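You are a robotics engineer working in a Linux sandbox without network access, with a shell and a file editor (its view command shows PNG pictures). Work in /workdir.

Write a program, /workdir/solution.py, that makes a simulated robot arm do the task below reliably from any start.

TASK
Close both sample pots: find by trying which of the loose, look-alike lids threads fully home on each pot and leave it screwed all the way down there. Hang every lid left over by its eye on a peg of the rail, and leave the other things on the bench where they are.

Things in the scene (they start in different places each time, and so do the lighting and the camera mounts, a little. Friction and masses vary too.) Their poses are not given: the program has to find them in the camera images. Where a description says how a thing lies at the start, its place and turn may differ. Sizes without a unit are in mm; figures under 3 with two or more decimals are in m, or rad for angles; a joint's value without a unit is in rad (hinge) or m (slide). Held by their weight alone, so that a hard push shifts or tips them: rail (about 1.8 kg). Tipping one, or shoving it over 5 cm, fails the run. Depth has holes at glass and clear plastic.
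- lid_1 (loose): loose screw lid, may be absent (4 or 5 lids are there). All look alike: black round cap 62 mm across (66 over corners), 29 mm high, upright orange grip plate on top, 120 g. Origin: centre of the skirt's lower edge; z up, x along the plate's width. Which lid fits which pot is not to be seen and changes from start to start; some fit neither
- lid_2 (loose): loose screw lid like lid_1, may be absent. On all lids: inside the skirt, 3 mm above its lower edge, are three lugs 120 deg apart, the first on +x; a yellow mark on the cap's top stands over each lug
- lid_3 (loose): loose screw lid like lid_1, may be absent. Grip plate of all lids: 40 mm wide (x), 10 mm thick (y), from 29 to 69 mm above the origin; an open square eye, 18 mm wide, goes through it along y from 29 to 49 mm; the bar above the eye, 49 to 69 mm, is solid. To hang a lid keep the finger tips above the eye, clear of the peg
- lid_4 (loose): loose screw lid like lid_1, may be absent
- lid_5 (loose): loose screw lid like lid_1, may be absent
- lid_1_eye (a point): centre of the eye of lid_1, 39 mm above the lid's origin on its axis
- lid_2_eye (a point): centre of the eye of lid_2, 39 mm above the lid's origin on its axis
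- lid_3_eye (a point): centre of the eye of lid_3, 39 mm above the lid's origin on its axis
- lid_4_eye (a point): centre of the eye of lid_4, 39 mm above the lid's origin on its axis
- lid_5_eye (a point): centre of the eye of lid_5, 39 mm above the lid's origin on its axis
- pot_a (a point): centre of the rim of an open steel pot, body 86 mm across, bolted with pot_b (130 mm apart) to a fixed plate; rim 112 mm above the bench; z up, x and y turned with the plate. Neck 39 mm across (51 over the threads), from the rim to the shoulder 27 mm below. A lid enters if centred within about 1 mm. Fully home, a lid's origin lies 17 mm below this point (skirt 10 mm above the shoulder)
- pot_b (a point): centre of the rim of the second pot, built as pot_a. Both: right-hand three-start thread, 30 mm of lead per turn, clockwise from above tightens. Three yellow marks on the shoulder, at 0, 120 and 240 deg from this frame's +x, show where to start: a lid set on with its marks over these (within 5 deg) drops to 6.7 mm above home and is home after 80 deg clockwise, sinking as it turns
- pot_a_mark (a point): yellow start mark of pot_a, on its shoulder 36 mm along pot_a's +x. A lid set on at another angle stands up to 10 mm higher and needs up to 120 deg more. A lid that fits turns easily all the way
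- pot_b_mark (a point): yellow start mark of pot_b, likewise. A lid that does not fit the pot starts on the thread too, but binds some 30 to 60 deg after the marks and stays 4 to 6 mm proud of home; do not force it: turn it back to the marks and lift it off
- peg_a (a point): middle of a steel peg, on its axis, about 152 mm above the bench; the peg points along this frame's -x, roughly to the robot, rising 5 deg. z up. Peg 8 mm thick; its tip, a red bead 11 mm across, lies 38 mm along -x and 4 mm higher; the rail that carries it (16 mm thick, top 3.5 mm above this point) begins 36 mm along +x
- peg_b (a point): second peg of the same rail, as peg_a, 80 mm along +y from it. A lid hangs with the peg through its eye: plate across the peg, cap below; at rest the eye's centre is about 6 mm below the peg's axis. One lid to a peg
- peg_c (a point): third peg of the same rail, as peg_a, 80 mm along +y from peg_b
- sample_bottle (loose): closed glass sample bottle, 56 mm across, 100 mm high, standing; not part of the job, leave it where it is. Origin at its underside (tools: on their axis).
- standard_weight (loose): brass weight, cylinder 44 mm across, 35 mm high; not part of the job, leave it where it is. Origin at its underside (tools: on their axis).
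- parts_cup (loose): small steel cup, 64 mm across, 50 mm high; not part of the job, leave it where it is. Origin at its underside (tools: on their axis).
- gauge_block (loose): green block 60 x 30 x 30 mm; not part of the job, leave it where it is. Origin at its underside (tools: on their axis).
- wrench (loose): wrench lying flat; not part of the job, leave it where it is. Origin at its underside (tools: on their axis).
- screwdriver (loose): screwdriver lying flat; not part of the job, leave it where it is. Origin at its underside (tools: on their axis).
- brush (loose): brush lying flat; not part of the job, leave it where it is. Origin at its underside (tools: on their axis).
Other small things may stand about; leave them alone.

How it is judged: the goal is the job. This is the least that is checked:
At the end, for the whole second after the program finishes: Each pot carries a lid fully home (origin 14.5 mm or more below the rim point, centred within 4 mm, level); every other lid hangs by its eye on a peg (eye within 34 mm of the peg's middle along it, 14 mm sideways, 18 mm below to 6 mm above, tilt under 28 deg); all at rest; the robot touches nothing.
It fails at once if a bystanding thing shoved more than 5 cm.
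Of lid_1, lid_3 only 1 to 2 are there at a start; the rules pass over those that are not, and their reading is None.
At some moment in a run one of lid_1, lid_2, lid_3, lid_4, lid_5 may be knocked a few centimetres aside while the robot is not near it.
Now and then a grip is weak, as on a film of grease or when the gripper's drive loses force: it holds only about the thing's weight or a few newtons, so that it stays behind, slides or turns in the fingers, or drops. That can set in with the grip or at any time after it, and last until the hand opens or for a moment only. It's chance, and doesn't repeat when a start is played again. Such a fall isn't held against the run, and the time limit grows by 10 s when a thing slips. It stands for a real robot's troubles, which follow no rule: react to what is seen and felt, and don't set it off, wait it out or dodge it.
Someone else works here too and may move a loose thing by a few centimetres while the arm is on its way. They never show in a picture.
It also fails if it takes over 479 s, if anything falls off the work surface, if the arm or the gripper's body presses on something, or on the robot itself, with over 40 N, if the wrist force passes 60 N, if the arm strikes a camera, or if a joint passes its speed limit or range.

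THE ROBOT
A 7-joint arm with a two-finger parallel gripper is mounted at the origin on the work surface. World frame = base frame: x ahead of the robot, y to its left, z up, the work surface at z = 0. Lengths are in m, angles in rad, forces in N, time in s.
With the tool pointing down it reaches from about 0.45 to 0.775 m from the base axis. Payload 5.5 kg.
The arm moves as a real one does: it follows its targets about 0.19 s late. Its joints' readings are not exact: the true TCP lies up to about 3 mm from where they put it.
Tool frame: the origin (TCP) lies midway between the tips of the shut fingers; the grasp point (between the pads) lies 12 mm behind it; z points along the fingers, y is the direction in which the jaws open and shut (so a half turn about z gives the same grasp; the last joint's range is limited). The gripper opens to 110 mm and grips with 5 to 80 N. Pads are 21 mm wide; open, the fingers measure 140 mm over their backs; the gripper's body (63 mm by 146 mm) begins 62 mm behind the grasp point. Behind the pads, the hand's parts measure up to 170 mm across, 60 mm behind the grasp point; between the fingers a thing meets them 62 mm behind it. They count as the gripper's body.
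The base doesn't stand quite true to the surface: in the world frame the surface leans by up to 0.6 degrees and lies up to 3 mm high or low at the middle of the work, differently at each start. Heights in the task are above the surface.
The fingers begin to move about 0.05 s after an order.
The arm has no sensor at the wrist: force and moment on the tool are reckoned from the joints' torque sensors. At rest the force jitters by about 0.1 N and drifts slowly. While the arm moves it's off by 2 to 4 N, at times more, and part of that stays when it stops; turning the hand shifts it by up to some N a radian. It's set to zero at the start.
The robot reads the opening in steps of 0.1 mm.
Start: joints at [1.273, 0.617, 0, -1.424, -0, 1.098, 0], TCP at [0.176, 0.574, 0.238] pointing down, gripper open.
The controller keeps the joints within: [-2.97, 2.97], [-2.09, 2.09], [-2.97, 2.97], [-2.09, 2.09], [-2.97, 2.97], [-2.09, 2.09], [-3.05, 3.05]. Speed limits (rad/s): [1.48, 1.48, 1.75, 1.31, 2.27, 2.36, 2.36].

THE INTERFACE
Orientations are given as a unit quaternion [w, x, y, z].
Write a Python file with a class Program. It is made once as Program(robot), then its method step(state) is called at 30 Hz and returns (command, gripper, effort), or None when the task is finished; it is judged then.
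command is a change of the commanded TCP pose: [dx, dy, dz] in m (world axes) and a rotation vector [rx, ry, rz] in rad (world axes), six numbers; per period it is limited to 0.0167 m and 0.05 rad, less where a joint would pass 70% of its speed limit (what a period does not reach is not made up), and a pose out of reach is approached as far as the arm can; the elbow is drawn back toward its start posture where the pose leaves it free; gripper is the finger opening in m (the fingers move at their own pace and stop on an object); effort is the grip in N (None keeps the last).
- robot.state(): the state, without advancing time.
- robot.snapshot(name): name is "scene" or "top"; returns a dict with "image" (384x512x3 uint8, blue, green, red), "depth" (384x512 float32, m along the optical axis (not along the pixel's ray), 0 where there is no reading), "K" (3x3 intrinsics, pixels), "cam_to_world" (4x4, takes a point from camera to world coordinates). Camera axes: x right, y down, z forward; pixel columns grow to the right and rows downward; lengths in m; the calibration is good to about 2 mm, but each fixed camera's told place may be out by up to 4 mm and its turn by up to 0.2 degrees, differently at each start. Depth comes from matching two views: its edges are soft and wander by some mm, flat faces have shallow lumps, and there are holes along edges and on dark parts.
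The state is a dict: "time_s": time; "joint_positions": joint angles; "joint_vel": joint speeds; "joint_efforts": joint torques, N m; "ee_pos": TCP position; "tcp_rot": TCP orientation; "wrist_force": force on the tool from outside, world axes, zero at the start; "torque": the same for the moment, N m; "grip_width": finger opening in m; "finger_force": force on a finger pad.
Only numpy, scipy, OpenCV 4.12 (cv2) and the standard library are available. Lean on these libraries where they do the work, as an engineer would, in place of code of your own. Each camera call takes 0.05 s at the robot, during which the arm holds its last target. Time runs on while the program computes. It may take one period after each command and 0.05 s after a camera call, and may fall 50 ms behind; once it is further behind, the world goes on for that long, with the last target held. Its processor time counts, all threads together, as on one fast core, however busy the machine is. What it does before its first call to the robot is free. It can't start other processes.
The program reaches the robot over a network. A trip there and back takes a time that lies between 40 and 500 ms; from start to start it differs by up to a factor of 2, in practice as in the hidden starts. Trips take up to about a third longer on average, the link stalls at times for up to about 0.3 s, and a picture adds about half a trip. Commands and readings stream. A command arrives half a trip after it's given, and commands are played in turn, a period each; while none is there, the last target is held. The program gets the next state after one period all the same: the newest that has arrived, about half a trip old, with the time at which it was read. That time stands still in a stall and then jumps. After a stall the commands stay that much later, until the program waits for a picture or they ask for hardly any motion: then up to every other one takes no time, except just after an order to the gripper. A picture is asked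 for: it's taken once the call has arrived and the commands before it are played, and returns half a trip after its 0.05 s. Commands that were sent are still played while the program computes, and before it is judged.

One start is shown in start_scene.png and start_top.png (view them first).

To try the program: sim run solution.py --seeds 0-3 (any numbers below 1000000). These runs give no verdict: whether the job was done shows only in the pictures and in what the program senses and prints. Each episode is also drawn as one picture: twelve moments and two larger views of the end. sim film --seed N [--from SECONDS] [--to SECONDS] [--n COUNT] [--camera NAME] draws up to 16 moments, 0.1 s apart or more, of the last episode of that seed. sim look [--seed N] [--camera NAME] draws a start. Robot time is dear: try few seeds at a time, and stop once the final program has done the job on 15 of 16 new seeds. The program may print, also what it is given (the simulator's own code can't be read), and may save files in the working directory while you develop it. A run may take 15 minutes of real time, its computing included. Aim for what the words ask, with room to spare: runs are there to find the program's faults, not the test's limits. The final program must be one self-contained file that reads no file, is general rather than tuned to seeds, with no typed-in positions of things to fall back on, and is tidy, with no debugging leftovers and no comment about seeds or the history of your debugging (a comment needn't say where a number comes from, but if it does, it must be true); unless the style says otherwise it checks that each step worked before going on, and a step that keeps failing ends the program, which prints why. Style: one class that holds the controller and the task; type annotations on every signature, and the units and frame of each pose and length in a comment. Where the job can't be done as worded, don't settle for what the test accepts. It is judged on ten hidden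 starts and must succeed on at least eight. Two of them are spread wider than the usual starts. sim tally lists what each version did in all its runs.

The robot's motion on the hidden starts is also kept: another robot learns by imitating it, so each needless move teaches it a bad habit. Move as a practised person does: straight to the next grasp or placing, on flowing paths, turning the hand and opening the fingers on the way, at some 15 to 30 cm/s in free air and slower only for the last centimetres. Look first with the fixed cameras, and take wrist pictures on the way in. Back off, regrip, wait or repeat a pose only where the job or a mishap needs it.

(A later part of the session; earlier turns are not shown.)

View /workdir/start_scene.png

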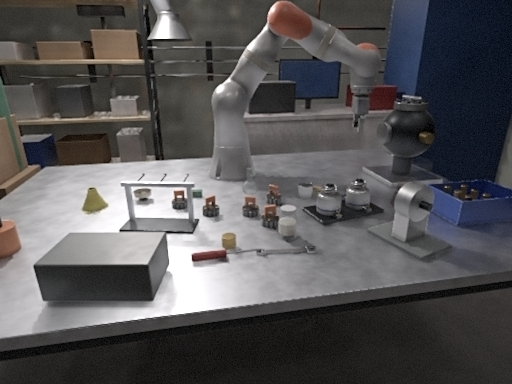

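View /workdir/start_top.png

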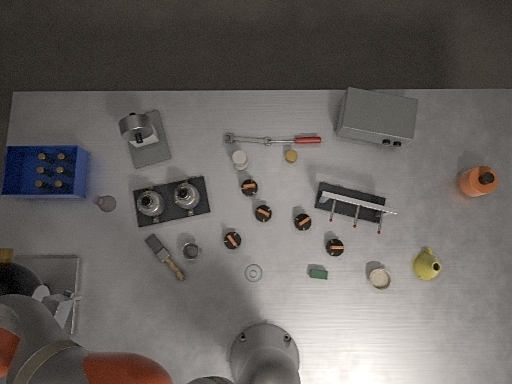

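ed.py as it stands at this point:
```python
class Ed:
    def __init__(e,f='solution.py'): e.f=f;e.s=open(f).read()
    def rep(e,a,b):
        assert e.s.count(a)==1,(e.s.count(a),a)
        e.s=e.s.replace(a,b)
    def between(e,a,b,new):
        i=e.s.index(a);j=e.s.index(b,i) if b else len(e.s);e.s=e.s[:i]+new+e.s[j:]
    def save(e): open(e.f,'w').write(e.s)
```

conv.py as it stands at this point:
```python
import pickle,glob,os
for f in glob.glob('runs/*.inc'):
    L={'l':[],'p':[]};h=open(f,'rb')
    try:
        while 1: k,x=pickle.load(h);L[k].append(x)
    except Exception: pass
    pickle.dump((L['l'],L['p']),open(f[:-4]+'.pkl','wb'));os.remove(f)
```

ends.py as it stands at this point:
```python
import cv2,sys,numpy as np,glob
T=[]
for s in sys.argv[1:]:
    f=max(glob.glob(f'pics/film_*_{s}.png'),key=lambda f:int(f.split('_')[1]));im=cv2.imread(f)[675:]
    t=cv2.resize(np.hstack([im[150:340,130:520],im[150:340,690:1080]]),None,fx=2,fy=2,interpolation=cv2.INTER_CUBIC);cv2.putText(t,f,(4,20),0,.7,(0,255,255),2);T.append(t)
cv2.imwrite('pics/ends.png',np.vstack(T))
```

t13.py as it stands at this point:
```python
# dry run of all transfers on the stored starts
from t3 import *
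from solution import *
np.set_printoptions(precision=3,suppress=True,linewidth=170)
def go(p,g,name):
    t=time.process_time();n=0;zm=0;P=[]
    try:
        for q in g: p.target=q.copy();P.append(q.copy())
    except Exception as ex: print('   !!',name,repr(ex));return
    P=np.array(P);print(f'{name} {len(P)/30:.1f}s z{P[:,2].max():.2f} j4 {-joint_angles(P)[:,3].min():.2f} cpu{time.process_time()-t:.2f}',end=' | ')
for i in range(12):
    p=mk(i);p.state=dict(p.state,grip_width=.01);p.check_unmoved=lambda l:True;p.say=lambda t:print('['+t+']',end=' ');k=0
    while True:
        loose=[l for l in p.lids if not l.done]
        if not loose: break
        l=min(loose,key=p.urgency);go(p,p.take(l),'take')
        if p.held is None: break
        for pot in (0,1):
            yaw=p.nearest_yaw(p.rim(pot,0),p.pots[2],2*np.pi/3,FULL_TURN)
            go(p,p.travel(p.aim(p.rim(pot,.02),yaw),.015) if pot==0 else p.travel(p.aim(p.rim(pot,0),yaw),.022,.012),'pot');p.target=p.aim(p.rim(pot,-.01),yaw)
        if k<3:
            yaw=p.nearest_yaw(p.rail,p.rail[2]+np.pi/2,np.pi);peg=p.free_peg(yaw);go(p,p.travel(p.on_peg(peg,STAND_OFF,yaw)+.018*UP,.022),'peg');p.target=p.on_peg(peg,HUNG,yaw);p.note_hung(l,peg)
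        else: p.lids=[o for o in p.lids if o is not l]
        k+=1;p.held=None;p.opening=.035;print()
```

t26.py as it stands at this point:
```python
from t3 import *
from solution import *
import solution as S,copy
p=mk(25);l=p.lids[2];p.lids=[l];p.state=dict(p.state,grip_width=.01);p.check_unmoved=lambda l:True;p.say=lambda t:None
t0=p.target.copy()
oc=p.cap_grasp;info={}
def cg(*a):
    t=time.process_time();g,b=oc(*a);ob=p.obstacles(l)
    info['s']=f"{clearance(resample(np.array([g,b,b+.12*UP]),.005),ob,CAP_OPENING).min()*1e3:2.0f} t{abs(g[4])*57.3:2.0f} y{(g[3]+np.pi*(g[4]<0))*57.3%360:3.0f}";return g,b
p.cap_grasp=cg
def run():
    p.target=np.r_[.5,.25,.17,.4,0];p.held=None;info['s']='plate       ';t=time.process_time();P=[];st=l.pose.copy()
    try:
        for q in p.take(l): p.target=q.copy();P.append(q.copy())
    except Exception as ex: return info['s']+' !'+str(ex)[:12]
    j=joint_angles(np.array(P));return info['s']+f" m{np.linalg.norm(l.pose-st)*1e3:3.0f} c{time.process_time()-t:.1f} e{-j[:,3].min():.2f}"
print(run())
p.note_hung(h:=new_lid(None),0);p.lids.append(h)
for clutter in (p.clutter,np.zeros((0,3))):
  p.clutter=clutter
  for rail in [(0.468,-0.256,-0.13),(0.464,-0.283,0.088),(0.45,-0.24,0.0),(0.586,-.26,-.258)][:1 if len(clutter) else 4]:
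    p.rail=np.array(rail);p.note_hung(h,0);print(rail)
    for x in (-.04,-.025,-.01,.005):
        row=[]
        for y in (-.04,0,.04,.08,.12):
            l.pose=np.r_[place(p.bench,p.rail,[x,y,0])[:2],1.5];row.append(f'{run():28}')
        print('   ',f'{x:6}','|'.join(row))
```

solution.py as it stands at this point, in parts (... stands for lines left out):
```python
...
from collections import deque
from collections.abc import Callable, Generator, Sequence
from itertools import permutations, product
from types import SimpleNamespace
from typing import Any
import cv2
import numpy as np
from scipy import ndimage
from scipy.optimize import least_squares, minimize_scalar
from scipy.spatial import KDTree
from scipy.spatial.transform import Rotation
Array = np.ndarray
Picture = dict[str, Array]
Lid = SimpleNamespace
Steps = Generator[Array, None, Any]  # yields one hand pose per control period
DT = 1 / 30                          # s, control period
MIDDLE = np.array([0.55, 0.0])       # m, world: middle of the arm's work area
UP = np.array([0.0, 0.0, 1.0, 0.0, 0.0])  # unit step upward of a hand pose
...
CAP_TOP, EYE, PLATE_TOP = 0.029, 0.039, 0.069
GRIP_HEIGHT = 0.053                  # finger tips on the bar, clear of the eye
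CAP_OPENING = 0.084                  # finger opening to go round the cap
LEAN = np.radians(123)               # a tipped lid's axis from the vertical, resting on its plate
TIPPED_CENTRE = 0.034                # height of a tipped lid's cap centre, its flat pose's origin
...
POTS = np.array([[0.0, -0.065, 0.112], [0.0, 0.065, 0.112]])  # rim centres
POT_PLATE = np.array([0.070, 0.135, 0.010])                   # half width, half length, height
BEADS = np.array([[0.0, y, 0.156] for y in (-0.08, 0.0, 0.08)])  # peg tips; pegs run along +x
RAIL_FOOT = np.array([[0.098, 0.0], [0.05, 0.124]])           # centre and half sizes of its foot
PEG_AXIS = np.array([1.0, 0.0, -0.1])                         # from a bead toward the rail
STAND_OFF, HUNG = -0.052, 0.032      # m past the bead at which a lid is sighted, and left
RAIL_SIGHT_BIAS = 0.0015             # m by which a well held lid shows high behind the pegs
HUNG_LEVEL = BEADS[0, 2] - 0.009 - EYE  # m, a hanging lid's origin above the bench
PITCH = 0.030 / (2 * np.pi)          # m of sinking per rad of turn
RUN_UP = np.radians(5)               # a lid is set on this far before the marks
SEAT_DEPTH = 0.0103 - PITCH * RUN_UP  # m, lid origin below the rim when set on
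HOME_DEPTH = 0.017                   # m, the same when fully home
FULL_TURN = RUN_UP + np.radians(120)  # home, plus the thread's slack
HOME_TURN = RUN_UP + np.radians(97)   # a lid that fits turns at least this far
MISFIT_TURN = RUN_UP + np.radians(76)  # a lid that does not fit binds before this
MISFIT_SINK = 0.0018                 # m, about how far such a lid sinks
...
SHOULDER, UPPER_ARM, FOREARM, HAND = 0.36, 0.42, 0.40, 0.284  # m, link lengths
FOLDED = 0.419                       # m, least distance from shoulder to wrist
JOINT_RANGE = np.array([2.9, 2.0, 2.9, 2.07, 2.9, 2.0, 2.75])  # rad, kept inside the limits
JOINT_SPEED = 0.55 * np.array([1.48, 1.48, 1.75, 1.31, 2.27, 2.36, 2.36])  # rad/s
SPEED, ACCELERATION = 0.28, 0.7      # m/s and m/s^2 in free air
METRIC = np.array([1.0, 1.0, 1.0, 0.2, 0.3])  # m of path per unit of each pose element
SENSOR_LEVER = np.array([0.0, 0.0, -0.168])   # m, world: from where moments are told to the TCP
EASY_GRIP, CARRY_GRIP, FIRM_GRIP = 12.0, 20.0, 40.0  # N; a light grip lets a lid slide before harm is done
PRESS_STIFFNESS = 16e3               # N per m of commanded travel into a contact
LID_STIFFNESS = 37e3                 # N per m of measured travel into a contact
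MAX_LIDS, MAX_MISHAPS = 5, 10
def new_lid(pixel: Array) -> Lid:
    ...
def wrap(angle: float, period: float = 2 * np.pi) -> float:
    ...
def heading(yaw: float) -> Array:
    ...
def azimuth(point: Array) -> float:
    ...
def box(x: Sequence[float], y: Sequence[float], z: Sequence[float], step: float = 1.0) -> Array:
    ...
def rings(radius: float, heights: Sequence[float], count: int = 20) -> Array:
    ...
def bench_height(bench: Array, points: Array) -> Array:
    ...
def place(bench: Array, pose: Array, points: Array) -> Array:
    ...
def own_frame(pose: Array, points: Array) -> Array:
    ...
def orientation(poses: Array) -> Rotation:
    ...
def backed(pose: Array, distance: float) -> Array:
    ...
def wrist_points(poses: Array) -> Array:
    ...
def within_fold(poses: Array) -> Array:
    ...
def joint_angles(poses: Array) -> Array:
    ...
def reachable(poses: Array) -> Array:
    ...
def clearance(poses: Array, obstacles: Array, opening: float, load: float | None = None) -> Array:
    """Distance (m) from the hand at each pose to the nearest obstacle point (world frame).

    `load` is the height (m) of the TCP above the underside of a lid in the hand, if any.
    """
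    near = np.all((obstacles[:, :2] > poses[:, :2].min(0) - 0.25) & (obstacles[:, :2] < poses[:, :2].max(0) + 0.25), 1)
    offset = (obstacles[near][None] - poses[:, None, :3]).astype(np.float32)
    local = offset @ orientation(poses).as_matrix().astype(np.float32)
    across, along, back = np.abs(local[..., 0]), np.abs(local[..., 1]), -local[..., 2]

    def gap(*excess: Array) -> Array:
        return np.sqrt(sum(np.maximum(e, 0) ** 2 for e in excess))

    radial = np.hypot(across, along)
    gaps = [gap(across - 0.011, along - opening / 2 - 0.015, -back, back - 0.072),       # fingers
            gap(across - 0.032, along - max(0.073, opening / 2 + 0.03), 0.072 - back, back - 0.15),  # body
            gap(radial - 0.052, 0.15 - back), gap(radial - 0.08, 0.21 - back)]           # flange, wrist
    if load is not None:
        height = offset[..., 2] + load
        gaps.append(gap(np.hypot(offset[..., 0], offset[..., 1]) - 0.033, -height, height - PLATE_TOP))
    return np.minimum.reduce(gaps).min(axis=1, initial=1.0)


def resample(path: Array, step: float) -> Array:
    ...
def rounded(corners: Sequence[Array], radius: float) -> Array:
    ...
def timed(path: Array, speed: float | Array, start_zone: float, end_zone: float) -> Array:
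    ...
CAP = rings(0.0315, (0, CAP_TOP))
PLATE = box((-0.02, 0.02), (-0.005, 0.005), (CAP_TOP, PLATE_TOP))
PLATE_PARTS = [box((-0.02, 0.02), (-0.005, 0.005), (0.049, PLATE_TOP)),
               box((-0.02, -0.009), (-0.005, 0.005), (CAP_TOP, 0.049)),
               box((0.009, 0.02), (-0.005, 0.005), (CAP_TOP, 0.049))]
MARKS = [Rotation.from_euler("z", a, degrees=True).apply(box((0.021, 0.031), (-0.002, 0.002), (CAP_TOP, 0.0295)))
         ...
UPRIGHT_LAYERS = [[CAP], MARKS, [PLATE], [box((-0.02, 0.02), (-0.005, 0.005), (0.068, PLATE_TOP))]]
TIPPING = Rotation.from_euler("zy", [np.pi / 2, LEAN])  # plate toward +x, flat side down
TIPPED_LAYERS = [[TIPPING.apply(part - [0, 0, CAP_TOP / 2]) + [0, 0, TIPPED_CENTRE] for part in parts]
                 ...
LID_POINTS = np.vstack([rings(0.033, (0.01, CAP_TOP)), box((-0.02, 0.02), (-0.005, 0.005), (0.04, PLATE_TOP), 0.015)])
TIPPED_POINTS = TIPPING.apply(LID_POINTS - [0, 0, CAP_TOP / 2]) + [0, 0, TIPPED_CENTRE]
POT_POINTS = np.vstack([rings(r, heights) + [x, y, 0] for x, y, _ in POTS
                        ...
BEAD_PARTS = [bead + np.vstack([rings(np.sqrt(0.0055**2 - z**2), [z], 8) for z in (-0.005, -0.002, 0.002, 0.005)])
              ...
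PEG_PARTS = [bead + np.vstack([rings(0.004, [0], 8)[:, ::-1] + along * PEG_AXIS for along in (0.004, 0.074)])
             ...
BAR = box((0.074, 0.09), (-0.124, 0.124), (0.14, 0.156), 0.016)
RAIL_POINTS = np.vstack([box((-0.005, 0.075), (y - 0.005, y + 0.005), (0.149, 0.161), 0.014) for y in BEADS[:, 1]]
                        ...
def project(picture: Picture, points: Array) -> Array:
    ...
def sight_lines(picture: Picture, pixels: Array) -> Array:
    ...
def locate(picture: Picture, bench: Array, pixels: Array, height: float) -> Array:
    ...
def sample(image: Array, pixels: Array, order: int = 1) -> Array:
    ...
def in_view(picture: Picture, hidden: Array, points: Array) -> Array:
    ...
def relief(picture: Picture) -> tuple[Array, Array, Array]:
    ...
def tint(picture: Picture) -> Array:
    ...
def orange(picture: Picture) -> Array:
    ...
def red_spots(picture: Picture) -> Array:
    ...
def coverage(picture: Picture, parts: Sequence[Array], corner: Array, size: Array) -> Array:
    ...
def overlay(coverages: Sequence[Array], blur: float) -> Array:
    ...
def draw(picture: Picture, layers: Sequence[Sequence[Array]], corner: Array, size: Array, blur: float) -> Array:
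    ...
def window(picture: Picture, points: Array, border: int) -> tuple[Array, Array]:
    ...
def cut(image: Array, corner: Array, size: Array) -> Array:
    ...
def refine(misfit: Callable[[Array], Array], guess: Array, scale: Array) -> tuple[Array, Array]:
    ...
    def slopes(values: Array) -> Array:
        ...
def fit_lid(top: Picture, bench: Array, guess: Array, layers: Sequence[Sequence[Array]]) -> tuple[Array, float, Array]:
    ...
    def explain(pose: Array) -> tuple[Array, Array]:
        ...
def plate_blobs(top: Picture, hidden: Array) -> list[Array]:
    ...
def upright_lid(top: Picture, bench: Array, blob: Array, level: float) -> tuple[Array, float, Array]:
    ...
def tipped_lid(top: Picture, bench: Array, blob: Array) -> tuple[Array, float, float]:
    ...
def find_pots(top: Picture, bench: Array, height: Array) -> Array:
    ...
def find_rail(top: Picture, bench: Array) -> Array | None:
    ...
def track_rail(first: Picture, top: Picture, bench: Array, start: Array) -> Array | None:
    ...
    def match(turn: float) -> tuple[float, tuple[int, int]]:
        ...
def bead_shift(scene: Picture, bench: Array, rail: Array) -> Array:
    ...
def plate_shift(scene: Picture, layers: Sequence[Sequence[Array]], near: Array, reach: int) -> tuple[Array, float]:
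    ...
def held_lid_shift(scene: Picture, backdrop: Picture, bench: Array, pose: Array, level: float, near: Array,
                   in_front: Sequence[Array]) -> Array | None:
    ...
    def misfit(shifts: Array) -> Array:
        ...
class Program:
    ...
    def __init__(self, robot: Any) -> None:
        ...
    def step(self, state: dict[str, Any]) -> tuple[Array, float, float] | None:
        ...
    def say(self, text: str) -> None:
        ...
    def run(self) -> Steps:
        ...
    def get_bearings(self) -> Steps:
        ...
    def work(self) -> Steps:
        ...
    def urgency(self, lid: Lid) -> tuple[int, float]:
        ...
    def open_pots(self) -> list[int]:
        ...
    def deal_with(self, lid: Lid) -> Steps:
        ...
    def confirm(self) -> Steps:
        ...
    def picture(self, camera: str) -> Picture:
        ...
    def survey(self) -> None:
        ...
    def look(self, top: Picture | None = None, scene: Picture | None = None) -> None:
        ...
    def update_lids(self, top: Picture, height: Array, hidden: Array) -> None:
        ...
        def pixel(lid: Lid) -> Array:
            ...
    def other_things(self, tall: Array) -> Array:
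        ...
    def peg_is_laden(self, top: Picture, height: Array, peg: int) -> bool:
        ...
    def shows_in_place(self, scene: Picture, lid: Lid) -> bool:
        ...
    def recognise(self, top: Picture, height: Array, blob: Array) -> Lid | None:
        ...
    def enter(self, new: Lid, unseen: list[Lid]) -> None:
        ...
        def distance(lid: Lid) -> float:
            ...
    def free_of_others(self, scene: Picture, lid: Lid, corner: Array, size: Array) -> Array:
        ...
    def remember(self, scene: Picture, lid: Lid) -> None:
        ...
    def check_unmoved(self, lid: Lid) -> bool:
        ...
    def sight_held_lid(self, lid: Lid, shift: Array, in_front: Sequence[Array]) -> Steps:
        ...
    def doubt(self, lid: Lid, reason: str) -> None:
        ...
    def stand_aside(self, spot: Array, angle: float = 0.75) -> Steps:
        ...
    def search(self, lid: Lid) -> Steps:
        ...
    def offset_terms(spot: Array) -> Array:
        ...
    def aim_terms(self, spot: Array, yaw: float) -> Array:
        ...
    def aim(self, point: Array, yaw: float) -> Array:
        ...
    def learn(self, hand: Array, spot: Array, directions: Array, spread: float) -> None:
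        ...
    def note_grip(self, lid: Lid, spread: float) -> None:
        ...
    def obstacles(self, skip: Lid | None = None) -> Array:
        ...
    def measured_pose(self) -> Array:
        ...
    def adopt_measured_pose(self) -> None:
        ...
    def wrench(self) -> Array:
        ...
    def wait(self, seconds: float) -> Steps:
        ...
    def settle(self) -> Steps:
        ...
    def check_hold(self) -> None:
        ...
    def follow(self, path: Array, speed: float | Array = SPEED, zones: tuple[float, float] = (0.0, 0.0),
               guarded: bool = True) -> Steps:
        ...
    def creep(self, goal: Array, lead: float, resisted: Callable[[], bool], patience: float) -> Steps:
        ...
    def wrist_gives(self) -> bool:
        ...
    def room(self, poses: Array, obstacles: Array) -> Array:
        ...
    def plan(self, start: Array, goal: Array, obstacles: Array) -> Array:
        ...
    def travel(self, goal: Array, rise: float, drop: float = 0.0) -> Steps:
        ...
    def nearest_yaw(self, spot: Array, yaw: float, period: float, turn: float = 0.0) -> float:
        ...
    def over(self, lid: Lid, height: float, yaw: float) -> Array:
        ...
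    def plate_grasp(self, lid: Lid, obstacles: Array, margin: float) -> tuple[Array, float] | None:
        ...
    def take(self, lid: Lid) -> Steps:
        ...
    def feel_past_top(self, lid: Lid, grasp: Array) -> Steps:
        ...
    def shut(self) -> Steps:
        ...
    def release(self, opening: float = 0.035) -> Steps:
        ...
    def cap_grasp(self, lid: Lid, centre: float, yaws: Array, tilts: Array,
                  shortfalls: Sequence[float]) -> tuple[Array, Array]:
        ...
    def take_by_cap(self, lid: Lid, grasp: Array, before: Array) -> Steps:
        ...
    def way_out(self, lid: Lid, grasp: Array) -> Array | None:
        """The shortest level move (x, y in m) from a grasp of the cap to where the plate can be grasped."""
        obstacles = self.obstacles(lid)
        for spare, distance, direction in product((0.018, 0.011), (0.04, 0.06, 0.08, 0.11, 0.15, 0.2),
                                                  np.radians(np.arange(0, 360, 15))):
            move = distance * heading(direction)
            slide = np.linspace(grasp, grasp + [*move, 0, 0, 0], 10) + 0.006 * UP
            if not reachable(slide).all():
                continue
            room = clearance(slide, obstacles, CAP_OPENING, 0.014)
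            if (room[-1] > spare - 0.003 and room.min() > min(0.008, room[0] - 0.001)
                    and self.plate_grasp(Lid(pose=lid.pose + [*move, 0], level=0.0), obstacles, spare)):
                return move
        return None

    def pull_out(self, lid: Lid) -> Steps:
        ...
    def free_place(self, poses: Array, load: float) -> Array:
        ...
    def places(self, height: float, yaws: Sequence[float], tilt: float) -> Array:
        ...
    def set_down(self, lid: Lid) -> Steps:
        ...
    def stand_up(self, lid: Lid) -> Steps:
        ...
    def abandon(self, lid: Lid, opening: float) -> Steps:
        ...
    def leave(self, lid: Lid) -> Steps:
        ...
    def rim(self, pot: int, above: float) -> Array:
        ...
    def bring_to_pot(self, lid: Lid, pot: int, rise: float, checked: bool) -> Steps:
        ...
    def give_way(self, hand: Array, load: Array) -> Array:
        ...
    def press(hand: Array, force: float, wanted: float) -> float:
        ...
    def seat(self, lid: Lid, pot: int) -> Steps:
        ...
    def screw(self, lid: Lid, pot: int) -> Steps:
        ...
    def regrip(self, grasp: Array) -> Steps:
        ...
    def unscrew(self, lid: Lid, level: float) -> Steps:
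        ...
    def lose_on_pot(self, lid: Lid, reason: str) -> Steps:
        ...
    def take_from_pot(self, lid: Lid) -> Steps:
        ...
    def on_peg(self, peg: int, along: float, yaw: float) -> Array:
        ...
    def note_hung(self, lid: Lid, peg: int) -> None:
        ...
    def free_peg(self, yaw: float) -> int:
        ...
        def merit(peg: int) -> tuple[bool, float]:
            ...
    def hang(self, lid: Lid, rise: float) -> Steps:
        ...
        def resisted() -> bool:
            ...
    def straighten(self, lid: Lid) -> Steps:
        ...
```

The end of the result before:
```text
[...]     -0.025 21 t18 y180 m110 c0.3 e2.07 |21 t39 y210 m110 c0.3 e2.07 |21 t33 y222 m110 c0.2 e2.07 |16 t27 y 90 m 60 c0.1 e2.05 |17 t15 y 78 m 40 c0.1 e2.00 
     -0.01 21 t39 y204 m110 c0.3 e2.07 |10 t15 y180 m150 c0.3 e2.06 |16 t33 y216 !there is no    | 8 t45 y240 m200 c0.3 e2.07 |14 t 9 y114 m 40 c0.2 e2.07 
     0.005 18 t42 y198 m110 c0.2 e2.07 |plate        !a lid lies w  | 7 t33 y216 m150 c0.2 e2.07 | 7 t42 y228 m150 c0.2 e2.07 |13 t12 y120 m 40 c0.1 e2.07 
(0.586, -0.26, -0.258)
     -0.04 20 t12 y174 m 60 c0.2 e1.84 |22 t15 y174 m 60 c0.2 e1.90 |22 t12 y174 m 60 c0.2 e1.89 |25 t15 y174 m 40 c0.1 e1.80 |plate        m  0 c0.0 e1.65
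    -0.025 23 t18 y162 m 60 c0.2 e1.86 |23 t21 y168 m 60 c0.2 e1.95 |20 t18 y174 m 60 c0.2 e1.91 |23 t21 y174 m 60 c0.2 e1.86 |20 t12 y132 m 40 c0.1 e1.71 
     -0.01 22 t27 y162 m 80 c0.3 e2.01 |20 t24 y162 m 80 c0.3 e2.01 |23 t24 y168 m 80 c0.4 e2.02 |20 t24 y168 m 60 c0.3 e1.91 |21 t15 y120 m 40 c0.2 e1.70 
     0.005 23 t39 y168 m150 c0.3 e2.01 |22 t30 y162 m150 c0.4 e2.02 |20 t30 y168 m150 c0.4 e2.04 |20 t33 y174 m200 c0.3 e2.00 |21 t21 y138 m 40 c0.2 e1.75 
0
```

```bash
cd /workdir && sed -i "s/except Exception as ex: return info\['s'\]+' !'+str(ex)\[:12\]/except Exception as ex: return info['s']+' !'+str(ex)[9:16]+f' {len(P)}'/" t26.py && cat > p17.py <<'EOF'
from ed import Ed
e=Ed()
e.rep('''            if not reachable(slide).all():
                continue
''','''            if not reachable(np.vstack([slide, slide[-1] + 0.04 * UP, slide[-1] + 0.08 * UP])).all():
                continue
''')
e.save()
EOF
python3 t26.py | grep '!no cl'; python3 p17.py; python3 t26.py
```

```text
    -0.025 20 t18 y174 m110 c0.3 e2.05 |18 t15 y174 m150 c0.3 e2.05 |21 t30 y210 !no clea 201    |19 t24 y102 m 60 c0.3 e2.06 |21 t12 y132 m 40 c0.2 e2.07 
     -0.04 22 t12 y192 m 60 c0.4 e1.98 |24 t15 y192 m 60 c0.4 e2.06 |23 t12 y192 m 80 c0.4 e2.07 |25 t33 y222 !no clea 178    |plate        m  0 c0.0 e1.99
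     -0.01 23 t27 y180 !no clea 190    |20 t27 y186 m110 c0.2 e2.06 |23 t30 y204 m110 c0.2 e2.06 |18 t39 y216 m150 c0.2 e2.07 |21 t33 y222 m110 c0.2 e2.07 
     -0.01 21 t39 y204 m110 c0.3 e2.07 |10 t15 y180 m150 c0.3 e2.06 |16 t33 y216 !no clea 202    | 8 t45 y240 m200 c0.2 e2.07 |14 t 9 y114 m 40 c0.1 e2.07 
   0.0 s  4 lids found
 8 t27 y108 m110 c0.8 e2.06
(0.468, -0.256, -0.13)
     -0.04 plate        !s where 0     |plate        !s where 0     |19 t51 y 72 m 60 c0.3 e2.07 |22 t24 y 96 m 60 c0.2 e2.06 |plate        m  0 c0.0 e1.94
    -0.025 plate        !s where 0     |plate        !s where 0     |16 t45 y 78 m110 c0.7 e1.87 |19 t24 y102 m 60 c0.3 e2.06 |21 t12 y132 m 40 c0.3 e2.07 
     -0.01 12 t21 y168 m110 c0.3 e2.07 | 8 t18 y168 m150 c0.4 e2.05 | 6 t18 y180 !s where 0      |11 t18 y120 m 60 c0.4 e2.07 |20 t15 y132 m 40 c0.4 e2.06 
     0.005  8 t30 y186 m150 c0.4 e2.07 |plate        !s where 0     | 7 t30 y204 !s where 0      |10 t42 y216 !s where 0      |21 t15 y126 m 40 c0.3 e2.02 
(0.468, -0.256, -0.13)
     -0.04 21 t12 y180 m 60 c0.2 e2.06 |24 t15 y180 m110 c0.2 e2.06 |23 t12 y180 m150 c0.3 e2.07 |22 t24 y 96 m 60 c0.3 e2.06 |plate        m  0 c0.0 e1.94
    -0.025 20 t18 y174 m110 c0.3 e2.05 |18 t15 y174 m150 c0.3 e2.05 |21 t30 y210 m110 c0.2 e2.07 |19 t24 y102 m 60 c0.2 e2.06 |21 t12 y132 m 40 c0.2 e2.07 
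     -0.01 20 t39 y198 m110 c0.4 e2.07 |13 t18 y168 m150 c0.4 e2.06 |15 t33 y210 m110 c0.4 e2.07 |11 t18 y120 m 60 c0.3 e2.07 |20 t15 y132 m 40 c0.2 e2.06 
     0.005 17 t45 y198 m150 c0.4 e2.07 |plate        !s where 0     | 7 t30 y204 !s where 0      |10 t42 y216 m200 c0.3 e2.07 |21 t15 y126 m 40 c0.2 e2.02 
(0.464, -0.283, 0.088)
     -0.04 22 t12 y192 m 60 c0.3 e1.98 |24 t15 y192 m 60 c0.3 e2.06 |23 t12 y192 m 80 c0.3 e2.07 |25 t33 y222 m 60 c0.3 e2.07 |plate        m  0 c0.0 e1.99
    -0.025 21 t18 y186 m 60 c0.3 e2.02 |20 t18 y186 m 80 c0.4 e2.07 |21 t18 y192 m110 c0.3 e2.04 |24 t36 y216 m110 c0.3 e2.07 |20 t33 y228 m110 c0.4 e2.07 
     -0.01 23 t27 y180 m110 c0.4 e2.02 |20 t27 y186 m110 c0.4 e2.06 |23 t30 y204 m110 c0.4 e2.06 |18 t39 y216 m150 c0.4 e2.07 |21 t33 y222 m110 c0.3 e2.07 
     0.005 20 t36 y186 m110 c0.4 e2.07 |20 t42 y198 m110 c0.4 e2.07 |20 t36 y204 m150 c0.4 e2.07 |14 t42 y216 m150 c0.4 e2.07 |16 t12 y132 m 40 c0.2 e2.06 
(0.45, -0.24, 0.0)
     -0.04 23 t12 y186 m 60 c0.3 e2.06 |18 t12 y186 m 80 c0.3 e2.06 |23 t27 y222 m 80 c0.3 e2.07 |20 t30 y 84 m 60 c0.2 e2.04 |plate        m  0 c0.0 e2.05
    -0.025 21 t18 y180 m110 c0.3 e2.05 |21 t39 y210 m110 c0.4 e2.07 |21 t33 y222 m110 c0.3 e2.07 |16 t27 y 90 m 60 c0.2 e2.05 |17 t15 y 78 m 40 c0.2 e2.00 
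     -0.01 21 t39 y204 m110 c0.4 e2.07 |10 t15 y180 m150 c0.4 e2.06 |16 t33 y216 m110 c0.3 e2.07 | 8 t45 y240 m200 c0.3 e2.07 |14 t 9 y114 m 40 c0.2 e2.07 
     0.005 18 t42 y198 m110 c0.4 e2.07 |plate        !s where 0     | 7 t33 y216 !s where 0      | 7 t42 y228 m150 c0.3 e2.07 |13 t12 y120 m 40 c0.2 e2.07 
(0.586, -0.26, -0.258)
     -0.04 20 t12 y174 m 60 c0.4 e1.84 |22 t15 y174 m 60 c0.3 e1.90 |22 t12 y174 m 60 c0.2 e1.89 |25 t15 y174 m 40 c0.2 e1.80 |plate        m  0 c0.0 e1.65
    -0.025 23 t18 y162 m 60 c0.2 e1.86 |23 t21 y168 m 60 c0.3 e1.95 |20 t18 y174 m 60 c0.4 e1.91 |23 t21 y174 m 60 c0.3 e1.86 |20 t12 y132 m 40 c0.2 e1.71 
     -0.01 22 t27 y162 m 80 c0.5 e2.01 |20 t24 y162 m 80 c0.5 e2.01 |23 t24 y168 m 80 c0.5 e2.02 |20 t24 y168 m 60 c0.3 e1.91 |21 t15 y120 m 40 c0.2 e1.70 
     0.005 23 t39 y168 m150 c0.4 e2.01 |22 t30 y162 m150 c0.4 e2.02 |20 t30 y168 m150 c0.4 e2.04 |20 t33 y174 m200 c0.4 e2.00 |21 t21 y138 m 40 c0.2 e1.75
```

```bash
cd /workdir && python3 - <<'EOF'
s=open('t26.py').read()
s=s.replace("p.lids.append(h)","p.lids.append(h);p.note_hung(h2:=new_lid(None),1);p.lids.append(h2)")
s=s.replace("l.pose=np.r_[place","a,b=np.argsort(-abs(BEADS[:,1]-y+1e-3))[:2];p.note_hung(h,a);p.note_hung(h2,b);l.pose=np.r_[place")
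s=s.replace("for clutter in (p.clutter,np.zeros((0,3)))","print('two laden',run.__name__)\nfor clutter in (np.zeros((0,3)),)")
open('t27.py','w').write(s)
EOF
python3 t27.py
```

```text
   0.0 s  4 lids found
 8 t27 y108 m110 c0.8 e2.06
two laden run
(0.468, -0.256, -0.13)
     -0.04 23 t12 y180 m 60 c0.2 e2.06 |24 t15 y180 m110 c0.3 e2.06 |23 t12 y180 m150 c0.2 e2.07 |22 t24 y 96 m 60 c0.2 e2.06 |plate        m  0 c0.0 e1.94
    -0.025 21 t18 y180 m110 c0.3 e2.03 |18 t15 y174 m150 c0.3 e2.05 |21 t30 y210 m110 c0.3 e2.07 |19 t24 y102 m 60 c0.3 e2.06 |21 t12 y132 m 40 c0.2 e2.07 
     -0.01 20 t24 y180 m110 c0.4 e2.06 |13 t18 y174 m150 c0.4 e2.05 |15 t33 y210 m110 c0.4 e2.07 |11 t18 y120 m 60 c0.3 e2.07 |20 t15 y132 m 40 c0.2 e2.06 
     0.005 20 t33 y192 m110 c0.4 e2.07 |plate        !s where 0     | 7 t30 y204 !s where 0      |plate        !s where 0     |21 t15 y126 m 40 c0.2 e2.02 
(0.464, -0.283, 0.088)
     -0.04 23 t12 y192 m 60 c0.3 e1.98 |24 t15 y192 m 60 c0.3 e2.06 |23 t12 y192 m 80 c0.2 e2.07 |20 t33 y 84 m 60 c0.2 e2.04 |plate        m  0 c0.0 e1.99
    -0.025 21 t18 y192 m 80 c0.3 e2.04 |20 t18 y186 m 80 c0.3 e2.07 |21 t18 y192 m110 c0.3 e2.04 |16 t33 y 84 m 60 c0.2 e2.04 |20 t33 y228 m110 c0.3 e2.07 
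     -0.01 20 t24 y192 m 80 c0.5 e2.03 |20 t27 y186 m110 c0.4 e2.06 |23 t30 y204 m110 c0.4 e2.06 | 8 t39 y216 m150 c0.5 e2.07 |15 t33 y222 m110 c0.3 e2.07 
     0.005 20 t33 y198 m110 c0.3 e2.04 |20 t42 y198 m110 c0.2 e2.07 |20 t36 y204 m150 c0.3 e2.07 |plate        !s where 0     |16 t12 y132 m 40 c0.2 e2.06 
(0.45, -0.24, 0.0)
     -0.04 23 t12 y186 m 60 c0.3 e2.06 |18 t12 y186 m 80 c0.2 e2.06 |23 t27 y222 m 80 c0.2 e2.07 |20 t30 y 84 m 60 c0.2 e2.04 |plate        m  0 c0.0 e2.05
    -0.025 22 t18 y186 m110 c0.2 e2.06 |21 t39 y210 m110 c0.3 e2.07 |21 t33 y222 m110 c0.2 e2.07 |16 t27 y 90 m 60 c0.2 e2.05 |17 t15 y 78 m 40 c0.1 e2.00 
     -0.01 23 t27 y192 m110 c0.2 e2.07 |10 t15 y180 m150 c0.3 e2.06 |16 t33 y216 m110 c0.3 e2.07 |plate        !s where 0     |14 t 9 y114 m 40 c0.2 e2.07 
     0.005 21 t33 y198 m110 c0.3 e2.07 |plate        !s where 0     | 7 t33 y216 !s where 0      |plate        !s where 0     |13 t12 y120 m 40 c0.2 e2.07 
(0.586, -0.26, -0.258)
     -0.04 22 t12 y174 m 60 c0.3 e1.84 |22 t15 y174 m 60 c0.3 e1.90 |22 t12 y174 m 60 c0.4 e1.89 |22 t15 y174 m 40 c0.2 e1.80 |plate        m  0 c0.0 e1.65
    -0.025 20 t18 y174 m 60 c0.3 e1.85 |23 t21 y168 m 60 c0.3 e1.95 |20 t18 y174 m 60 c0.4 e1.91 |23 t21 y168 m 60 c0.4 e1.86 |20 t12 y132 m 40 c0.3 e1.71 
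     -0.01 21 t27 y180 m 80 c0.5 e2.01 |22 t30 y168 m110 c0.5 e2.06 |21 t27 y180 m 80 c0.5 e2.03 |20 t24 y162 m 60 c0.4 e1.91 |21 t15 y120 m 40 c0.2 e1.70 
     0.005 21 t33 y174 m110 c0.3 e2.04 |18 t36 y168 m200 c0.3 e2.01 |20 t33 y174 m150 c0.3 e2.05 |19 t30 y156 m 60 c0.2 e1.96 |21 t21 y138 m 40 c0.2 e1.75
```

```bash
cd /workdir && head -30 t19.py; python3 t19.py 2>&1 | tail -15; sim run dev.py --seeds 25; python3 conv.py
```

```text
from t3 import *
from solution import *
import collections
rng=np.random.default_rng(0);C=collections.Counter();S.Program.say=lambda s,t:0
for i in range(12):
    p=mk(i);p.state=dict(p.state,grip_width=.06);p.check_unmoved=lambda l:True
    l=p.lids[0];p.lids=[l]
    for k in range(6):
        ob=p.obstacles(l)
        while 1:
            xy=rng.uniform(.46,.66)*heading(rng.uniform(-.6,.6))
            if np.linalg.norm(ob[:,:2]-xy,axis=1).min()>.05: break
        l.pose=np.r_[xy,rng.uniform(0,6.28)];l.tipped=True;l.level=0;l.half_turn=0;p.held=None;p.target=np.r_[.53*heading(.9),.24,.9,0];t=time.process_time()
        try:
            for q in p.stand_up(l): p.target=q.copy()
            r='upright' if abs(p.target[4])>1 else 'relaid'
        except Exception as ex: r=str(ex)
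        C[r]+=1
        if r=="relaid":
            p.held=None;tp=np.sign(np.cos(p.target[3]-0));C["x"]+=0
        print(r[:14],round(time.process_time()-t,1),end=' | ')
    print()
print(C)
a lid lies whe 0.0 | relaid 0.0 | upright 0.1 | a lid lies whe 0.0 | upright 0.1 | relaid 0.1 | 
upright 0.2 | upright 0.2 | relaid 0.1 | upright 0.2 | upright 0.2 | upright 0.1 | 
upright 0.1 | upright 0.1 | upright 0.1 | relaid 0.1 | relaid 0.0 | upright 0.1 | 
upright 0.1 | relaid 0.0 | upright 0.1 | relaid 0.1 | upright 0.1 | relaid 0.1 | 
relaid 0.1 | relaid 0.0 | relaid 0.0 | relaid 0.0 | upright 0.1 | upright 0.2 | 
relaid 0.0 | there is no cl 0.2 | relaid 0.1 | upright 0.0 | there is no cl 0.1 | upright 0.1 | 
upright 0.1 | relaid 0.1 | upright 0.1 | upright 0.1 | relaid 0.1 | upright 0.1 | 
relaid 0.0 | upright 0.1 | upright 0.1 | relaid 0.1 | upright 0.1 | relaid 0.0 | 
relaid 0.1 | relaid 0.1 | relaid 0.1 | relaid 0.1 | upright 0.1 | upright 0.1 | 
relaid 0.1 | upright 0.1 | upright 0.2 | upright 0.2 | relaid 0.1 | a lid lies whe 0.0 | 
upright 0.1 | relaid 0.0 | upright 0.1 | upright 0.1 | relaid 0.1 | there is no cl 0.2 | 
upright 0.1 | relaid 0.0 | relaid 0.0 | upright 0.1 | there is no cl 0.2 | upright 0.1 | 
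Counter({'upright': 36, 'relaid': 29, 'there is no clear path': 4, 'a lid lies where the hand cannot reach it': 3, 'x': 0})
seed 25: ran (72.67 s, 1.68 s of it while the program computed)
  peaks (forces smoothed over 0.04 s; joint_speed as a share of its limit): {'wrist_N': 22.31, 'joint_speed': 0.55}
  printed:
    log r10328
       0.9 s  4 lids found
       5.1 s     unmoved True 1.00 n 117
       8.7 s     sight [-2.4  1.9] grip_error 0.0
      13.6 s     seated in 4.5 moved [  0.2  -0.1 -10.7] errors [ 1.4  1.3  0.4 -0.4 -0.1] grip_error 0.2
      18.1 s     lag rise 0.31 min -0.27
      18.1 s     turned 124 sunk 7.3 dxy [2.6 1.8] F [ 3.  -2.5  2.6] width 10.2
      18.1 s  pot 0 is closed
      21.8 s     unmoved True 1.00 n 85
      26.6 s     sight [2.9 2.4] grip_error 0.0
      31.8 s     seated in 4.7 moved [  0.5  -0.2 -11.5] errors [ 2.5  0.9 -0.2 -0.2  0.3] grip_error -0.6
      36.4 s     lag rise 0.47 min -0.07
      36.4 s     turned 124 sunk 7.2 dxy [0.8 1.1] F [4.6 2.7 2.2] width 10.0
      36.4 s  pot 1 is closed
      40.3 s     unmoved True 1.00 n 166
      45.1 s     sight [0.9 1.6] grip_error 0.0
      48.8 s  the lid hangs on peg 0
      49.6 s  pulling a lid out of a tight place
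      53.2 s     unmoved True 1.00 n 83
      64.6 s     sight [1.4 1.6] grip_error 0.0
      68.7 s  the lid hangs on peg 1
      71.2 s  done: both pots are closed and the other lids hang on the rail
seed 25 drawn, picture: /workdir/pics/film_59_25.png
1 run
```

```bash
cd /workdir && mkdir -p /tmp/old && cp final_a.py /tmp/old/solution.py && cp t19.py t3.py u.py /tmp/old/ && ln -sfn /workdir/data /tmp/old/data && (cd /tmp/old && python3 t19.py | tail -1); sed 's/except Exception as ex: r=str(ex)/except Exception as ex:\n            r=str(ex)\n            if "clear" in r:\n                tb=ex.__traceback__\n                while tb.tb_next: tb=tb.tb_next\n                v=tb.tb_frame.f_locals;print("\\n",p.held is not None,v["start"],v["goal"],v["at_ends"],(within_fold(np.array([v["start"],v["goal"]]))-[v["start"],v["goal"]])[:,:2]);d=p.room(v["probes"],v["obstacles"])-v["wanted"];print(len(d),d.argmin(),d.min(),v["probes"][d.argmin()])/; s/^rng=/np.set_printoptions(precision=3);rng=/' t19.py > t28.py; python3 t28.py | grep -A1 -E '^ (True|False)'; python3 ends.py 25; sim film --seed 25 --from 52 --to 62 --n 12 --camera scene
```

```text
Counter({'upright': 33, 'relaid': 31, 'a lid lies where the hand cannot reach it': 4, 'there is no clear path': 4, 'x': 0})
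 True [ 0.563 -0.129  0.076  1.178  0.628] [ 0.515  0.01   0.077  1.591 -1.082] [np.float32(0.06428985), np.float32(0.062103465)] [[0. 0.]
 [0. 0.]]
--
 True [ 0.487 -0.068  0.076  0.395  0.628] [ 0.515  0.01   0.077  1.591 -1.082] [np.float32(0.072613105), np.float32(0.062103465)] [[0. 0.]
 [0. 0.]]
--
 True [ 0.577 -0.022  0.078  1.609  0.785] [ 0.543  0.088  0.079  1.731 -1.082] [np.float32(0.04038553), np.float32(0.059779987)] [[0. 0.]
 [0. 0.]]
--
 True [ 0.539 -0.073  0.077  1.27   0.785] [ 0.583  0.053  0.076  1.312 -1.082] [np.float32(0.07426539), np.float32(0.075102)] [[0. 0.]
 [0. 0.]]
picture: /workdir/pics/part_12_25.png
```

```bash
cd /workdir && python3 t28.py | grep -A2 -E '^ (True|False)' | grep -v '^--'
```

View /workdir/pics/part_12_25.png

```text
 True [ 0.563 -0.129  0.076  1.178  0.628] [ 0.515  0.01   0.077  1.591 -1.082] [np.float32(0.06428985), np.float32(0.062103465)] [[0. 0.]
 [0. 0.]]
78 77 -0.017919799268245697 [ 0.515  0.01   0.077  1.591 -1.082]
 True [ 0.487 -0.068  0.076  0.395  0.628] [ 0.515  0.01   0.077  1.591 -1.082] [np.float32(0.072613105), np.float32(0.062103465)] [[0. 0.]
 [0. 0.]]
80 79 -0.017919799268245697 [ 0.515  0.01   0.077  1.591 -1.082]
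 True [ 0.577 -0.022  0.078  1.609  0.785] [ 0.543  0.088  0.079  1.731 -1.082] [np.float32(0.04038553), np.float32(0.059779987)] [[0. 0.]
 [0. 0.]]
80 79 -0.005390947639942169 [ 0.543  0.088  0.079  1.731 -1.082]
 True [ 0.539 -0.073  0.077  1.27   0.785] [ 0.583  0.053  0.076  1.312 -1.082] [np.float32(0.07426539), np.float32(0.075102)] [[0. 0.]
 [0. 0.]]
80 79 -0.014932034492492675 [ 0.583  0.053  0.076  1.312 -1.082]
```

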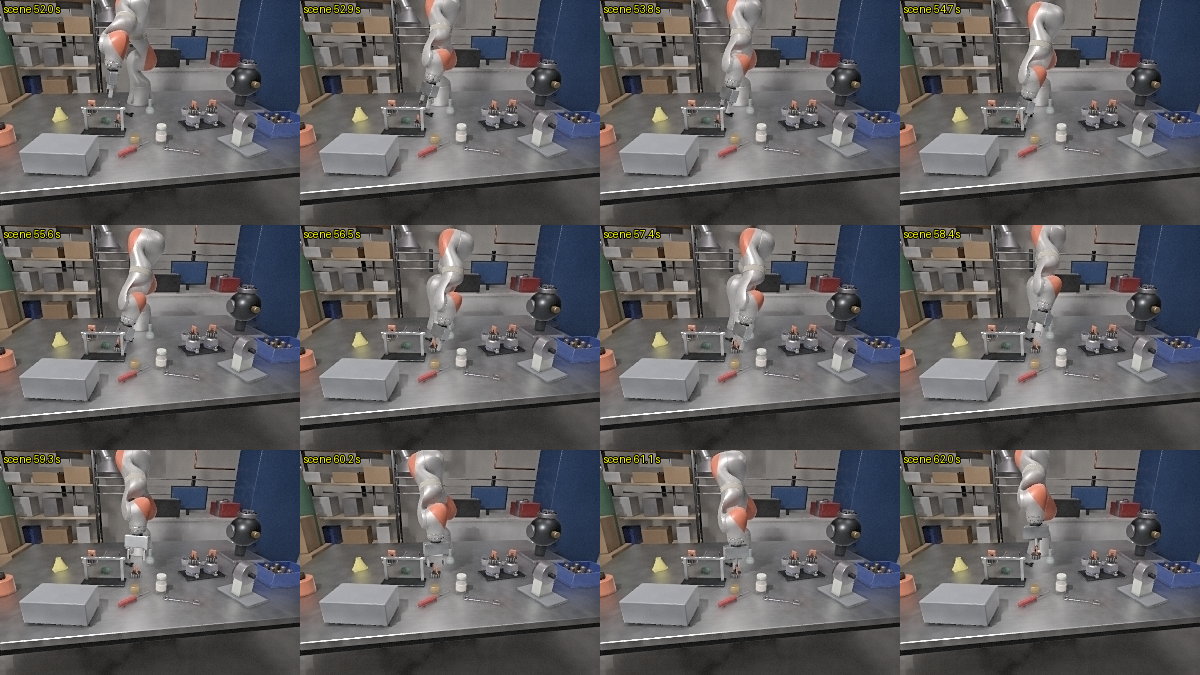

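```bash
cd /workdir && cat > p18.py <<'EOF'
from ed import Ed
e=Ed()
e.rep('''    near = np.all((obstacles[:, :2] > poses[:, :2].min(0) - 0.25) & (obstacles[:, :2] < poses[:, :2].max(0) + 0.25), 1)
''','''    swept = np.vstack([poses[:, :2], wrist_points(poses)[:, :2]])
    near = np.all((obstacles[:, :2] > swept.min(0) - 0.17) & (obstacles[:, :2] < swept.max(0) + 0.17), axis=1)
''')
e.rep('''            gap(radial - 0.052, 0.15 - back), gap(radial - 0.08, 0.21 - back)]           # flange, wrist
''','''            gap(radial - 0.052, 0.15 - back, back - HAND),                               # flange
            gap(radial - 0.08, 0.21 - back, back - HAND - 0.08)]                         # wrist
''')
e.save()
EOF
python3 p18.py; python3 t19.py | tail -1; python3 t26.py | head -12; python3 t13.py | grep -c '!!'; python3 t13.py | grep -o '\[pull[^]]*\] take [^|]*'; awk 'length>120{print FNR}' solution.py
```

```text
Counter({'upright': 40, 'relaid': 29, 'a lid lies where the hand cannot reach it': 3, 'x': 0})
   0.0 s  4 lids found
 8 t27 y108 m110 c1.2 e2.06
(0.468, -0.256, -0.13)
     -0.04 plate        !s where 0     |plate        !s where 0     |19 t51 y 72 m 60 c0.4 e2.07 |22 t24 y 96 m 60 c0.5 e2.06 |plate        m  0 c0.0 e1.94
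    -0.025 plate        !s where 0     |plate        !s where 0     |16 t45 y 78 m110 c1.0 e1.87 |19 t24 y102 m 60 c0.5 e2.06 |21 t12 y132 m 40 c0.4 e2.07 
     -0.01 12 t21 y168 m110 c0.5 e2.07 | 8 t18 y168 m150 c0.5 e2.05 | 6 t18 y180 !s where 0      |11 t18 y120 m 60 c0.5 e2.07 |20 t15 y132 m 40 c0.5 e2.06 
     0.005  8 t30 y186 m150 c0.6 e2.07 |plate        !s where 0     | 7 t30 y204 !s where 0      |10 t42 y216 !s where 0      |21 t15 y126 m 40 c0.5 e2.02 
(0.468, -0.256, -0.13)
     -0.04 21 t12 y180 m 60 c0.4 e2.06 |24 t15 y180 m110 c0.4 e2.06 |23 t12 y180 m150 c0.3 e2.07 |22 t24 y 96 m 60 c0.2 e2.06 |plate        m  0 c0.0 e1.94
    -0.025 20 t18 y174 m110 c0.3 e2.05 |18 t15 y174 m150 c0.3 e2.05 |21 t30 y210 m110 c0.2 e2.07 |19 t24 y102 m 60 c0.2 e2.06 |21 t12 y132 m 40 c0.2 e2.07 
     -0.01 20 t39 y198 m110 c0.3 e2.07 |13 t18 y168 m150 c0.3 e2.06 |15 t33 y210 m110 c0.2 e2.07 |11 t18 y120 m 60 c0.2 e2.07 |20 t15 y132 m 40 c0.1 e2.06 
     0.005 17 t45 y198 m150 c0.3 e2.07 |plate        !s where 0     | 7 t30 y204 !s where 0      |10 t42 y216 m200 c0.2 e2.07 |21 t15 y126 m 40 c0.2 e2.02 
0
[pulling a lid out of a tight place] take 8.3s z0.20 j4 2.06 cpu0.82 
[pulling a lid out of a tight place] take 9.9s z0.19 j4 1.97 cpu0.69 
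[pulling a lid out of a tight place] take 10.0s z0.20 j4 2.02 cpu0.84 
[pulling a lid out of a tight place] take 8.6s z0.20 j4 1.60 cpu0.62 
[pulling a lid out of a tight place] take 8.9s z0.20 j4 2.04 cpu0.51 
[pulling a lid out of a tight place] take 7.8s z0.20 j4 1.56 cpu0.77
```

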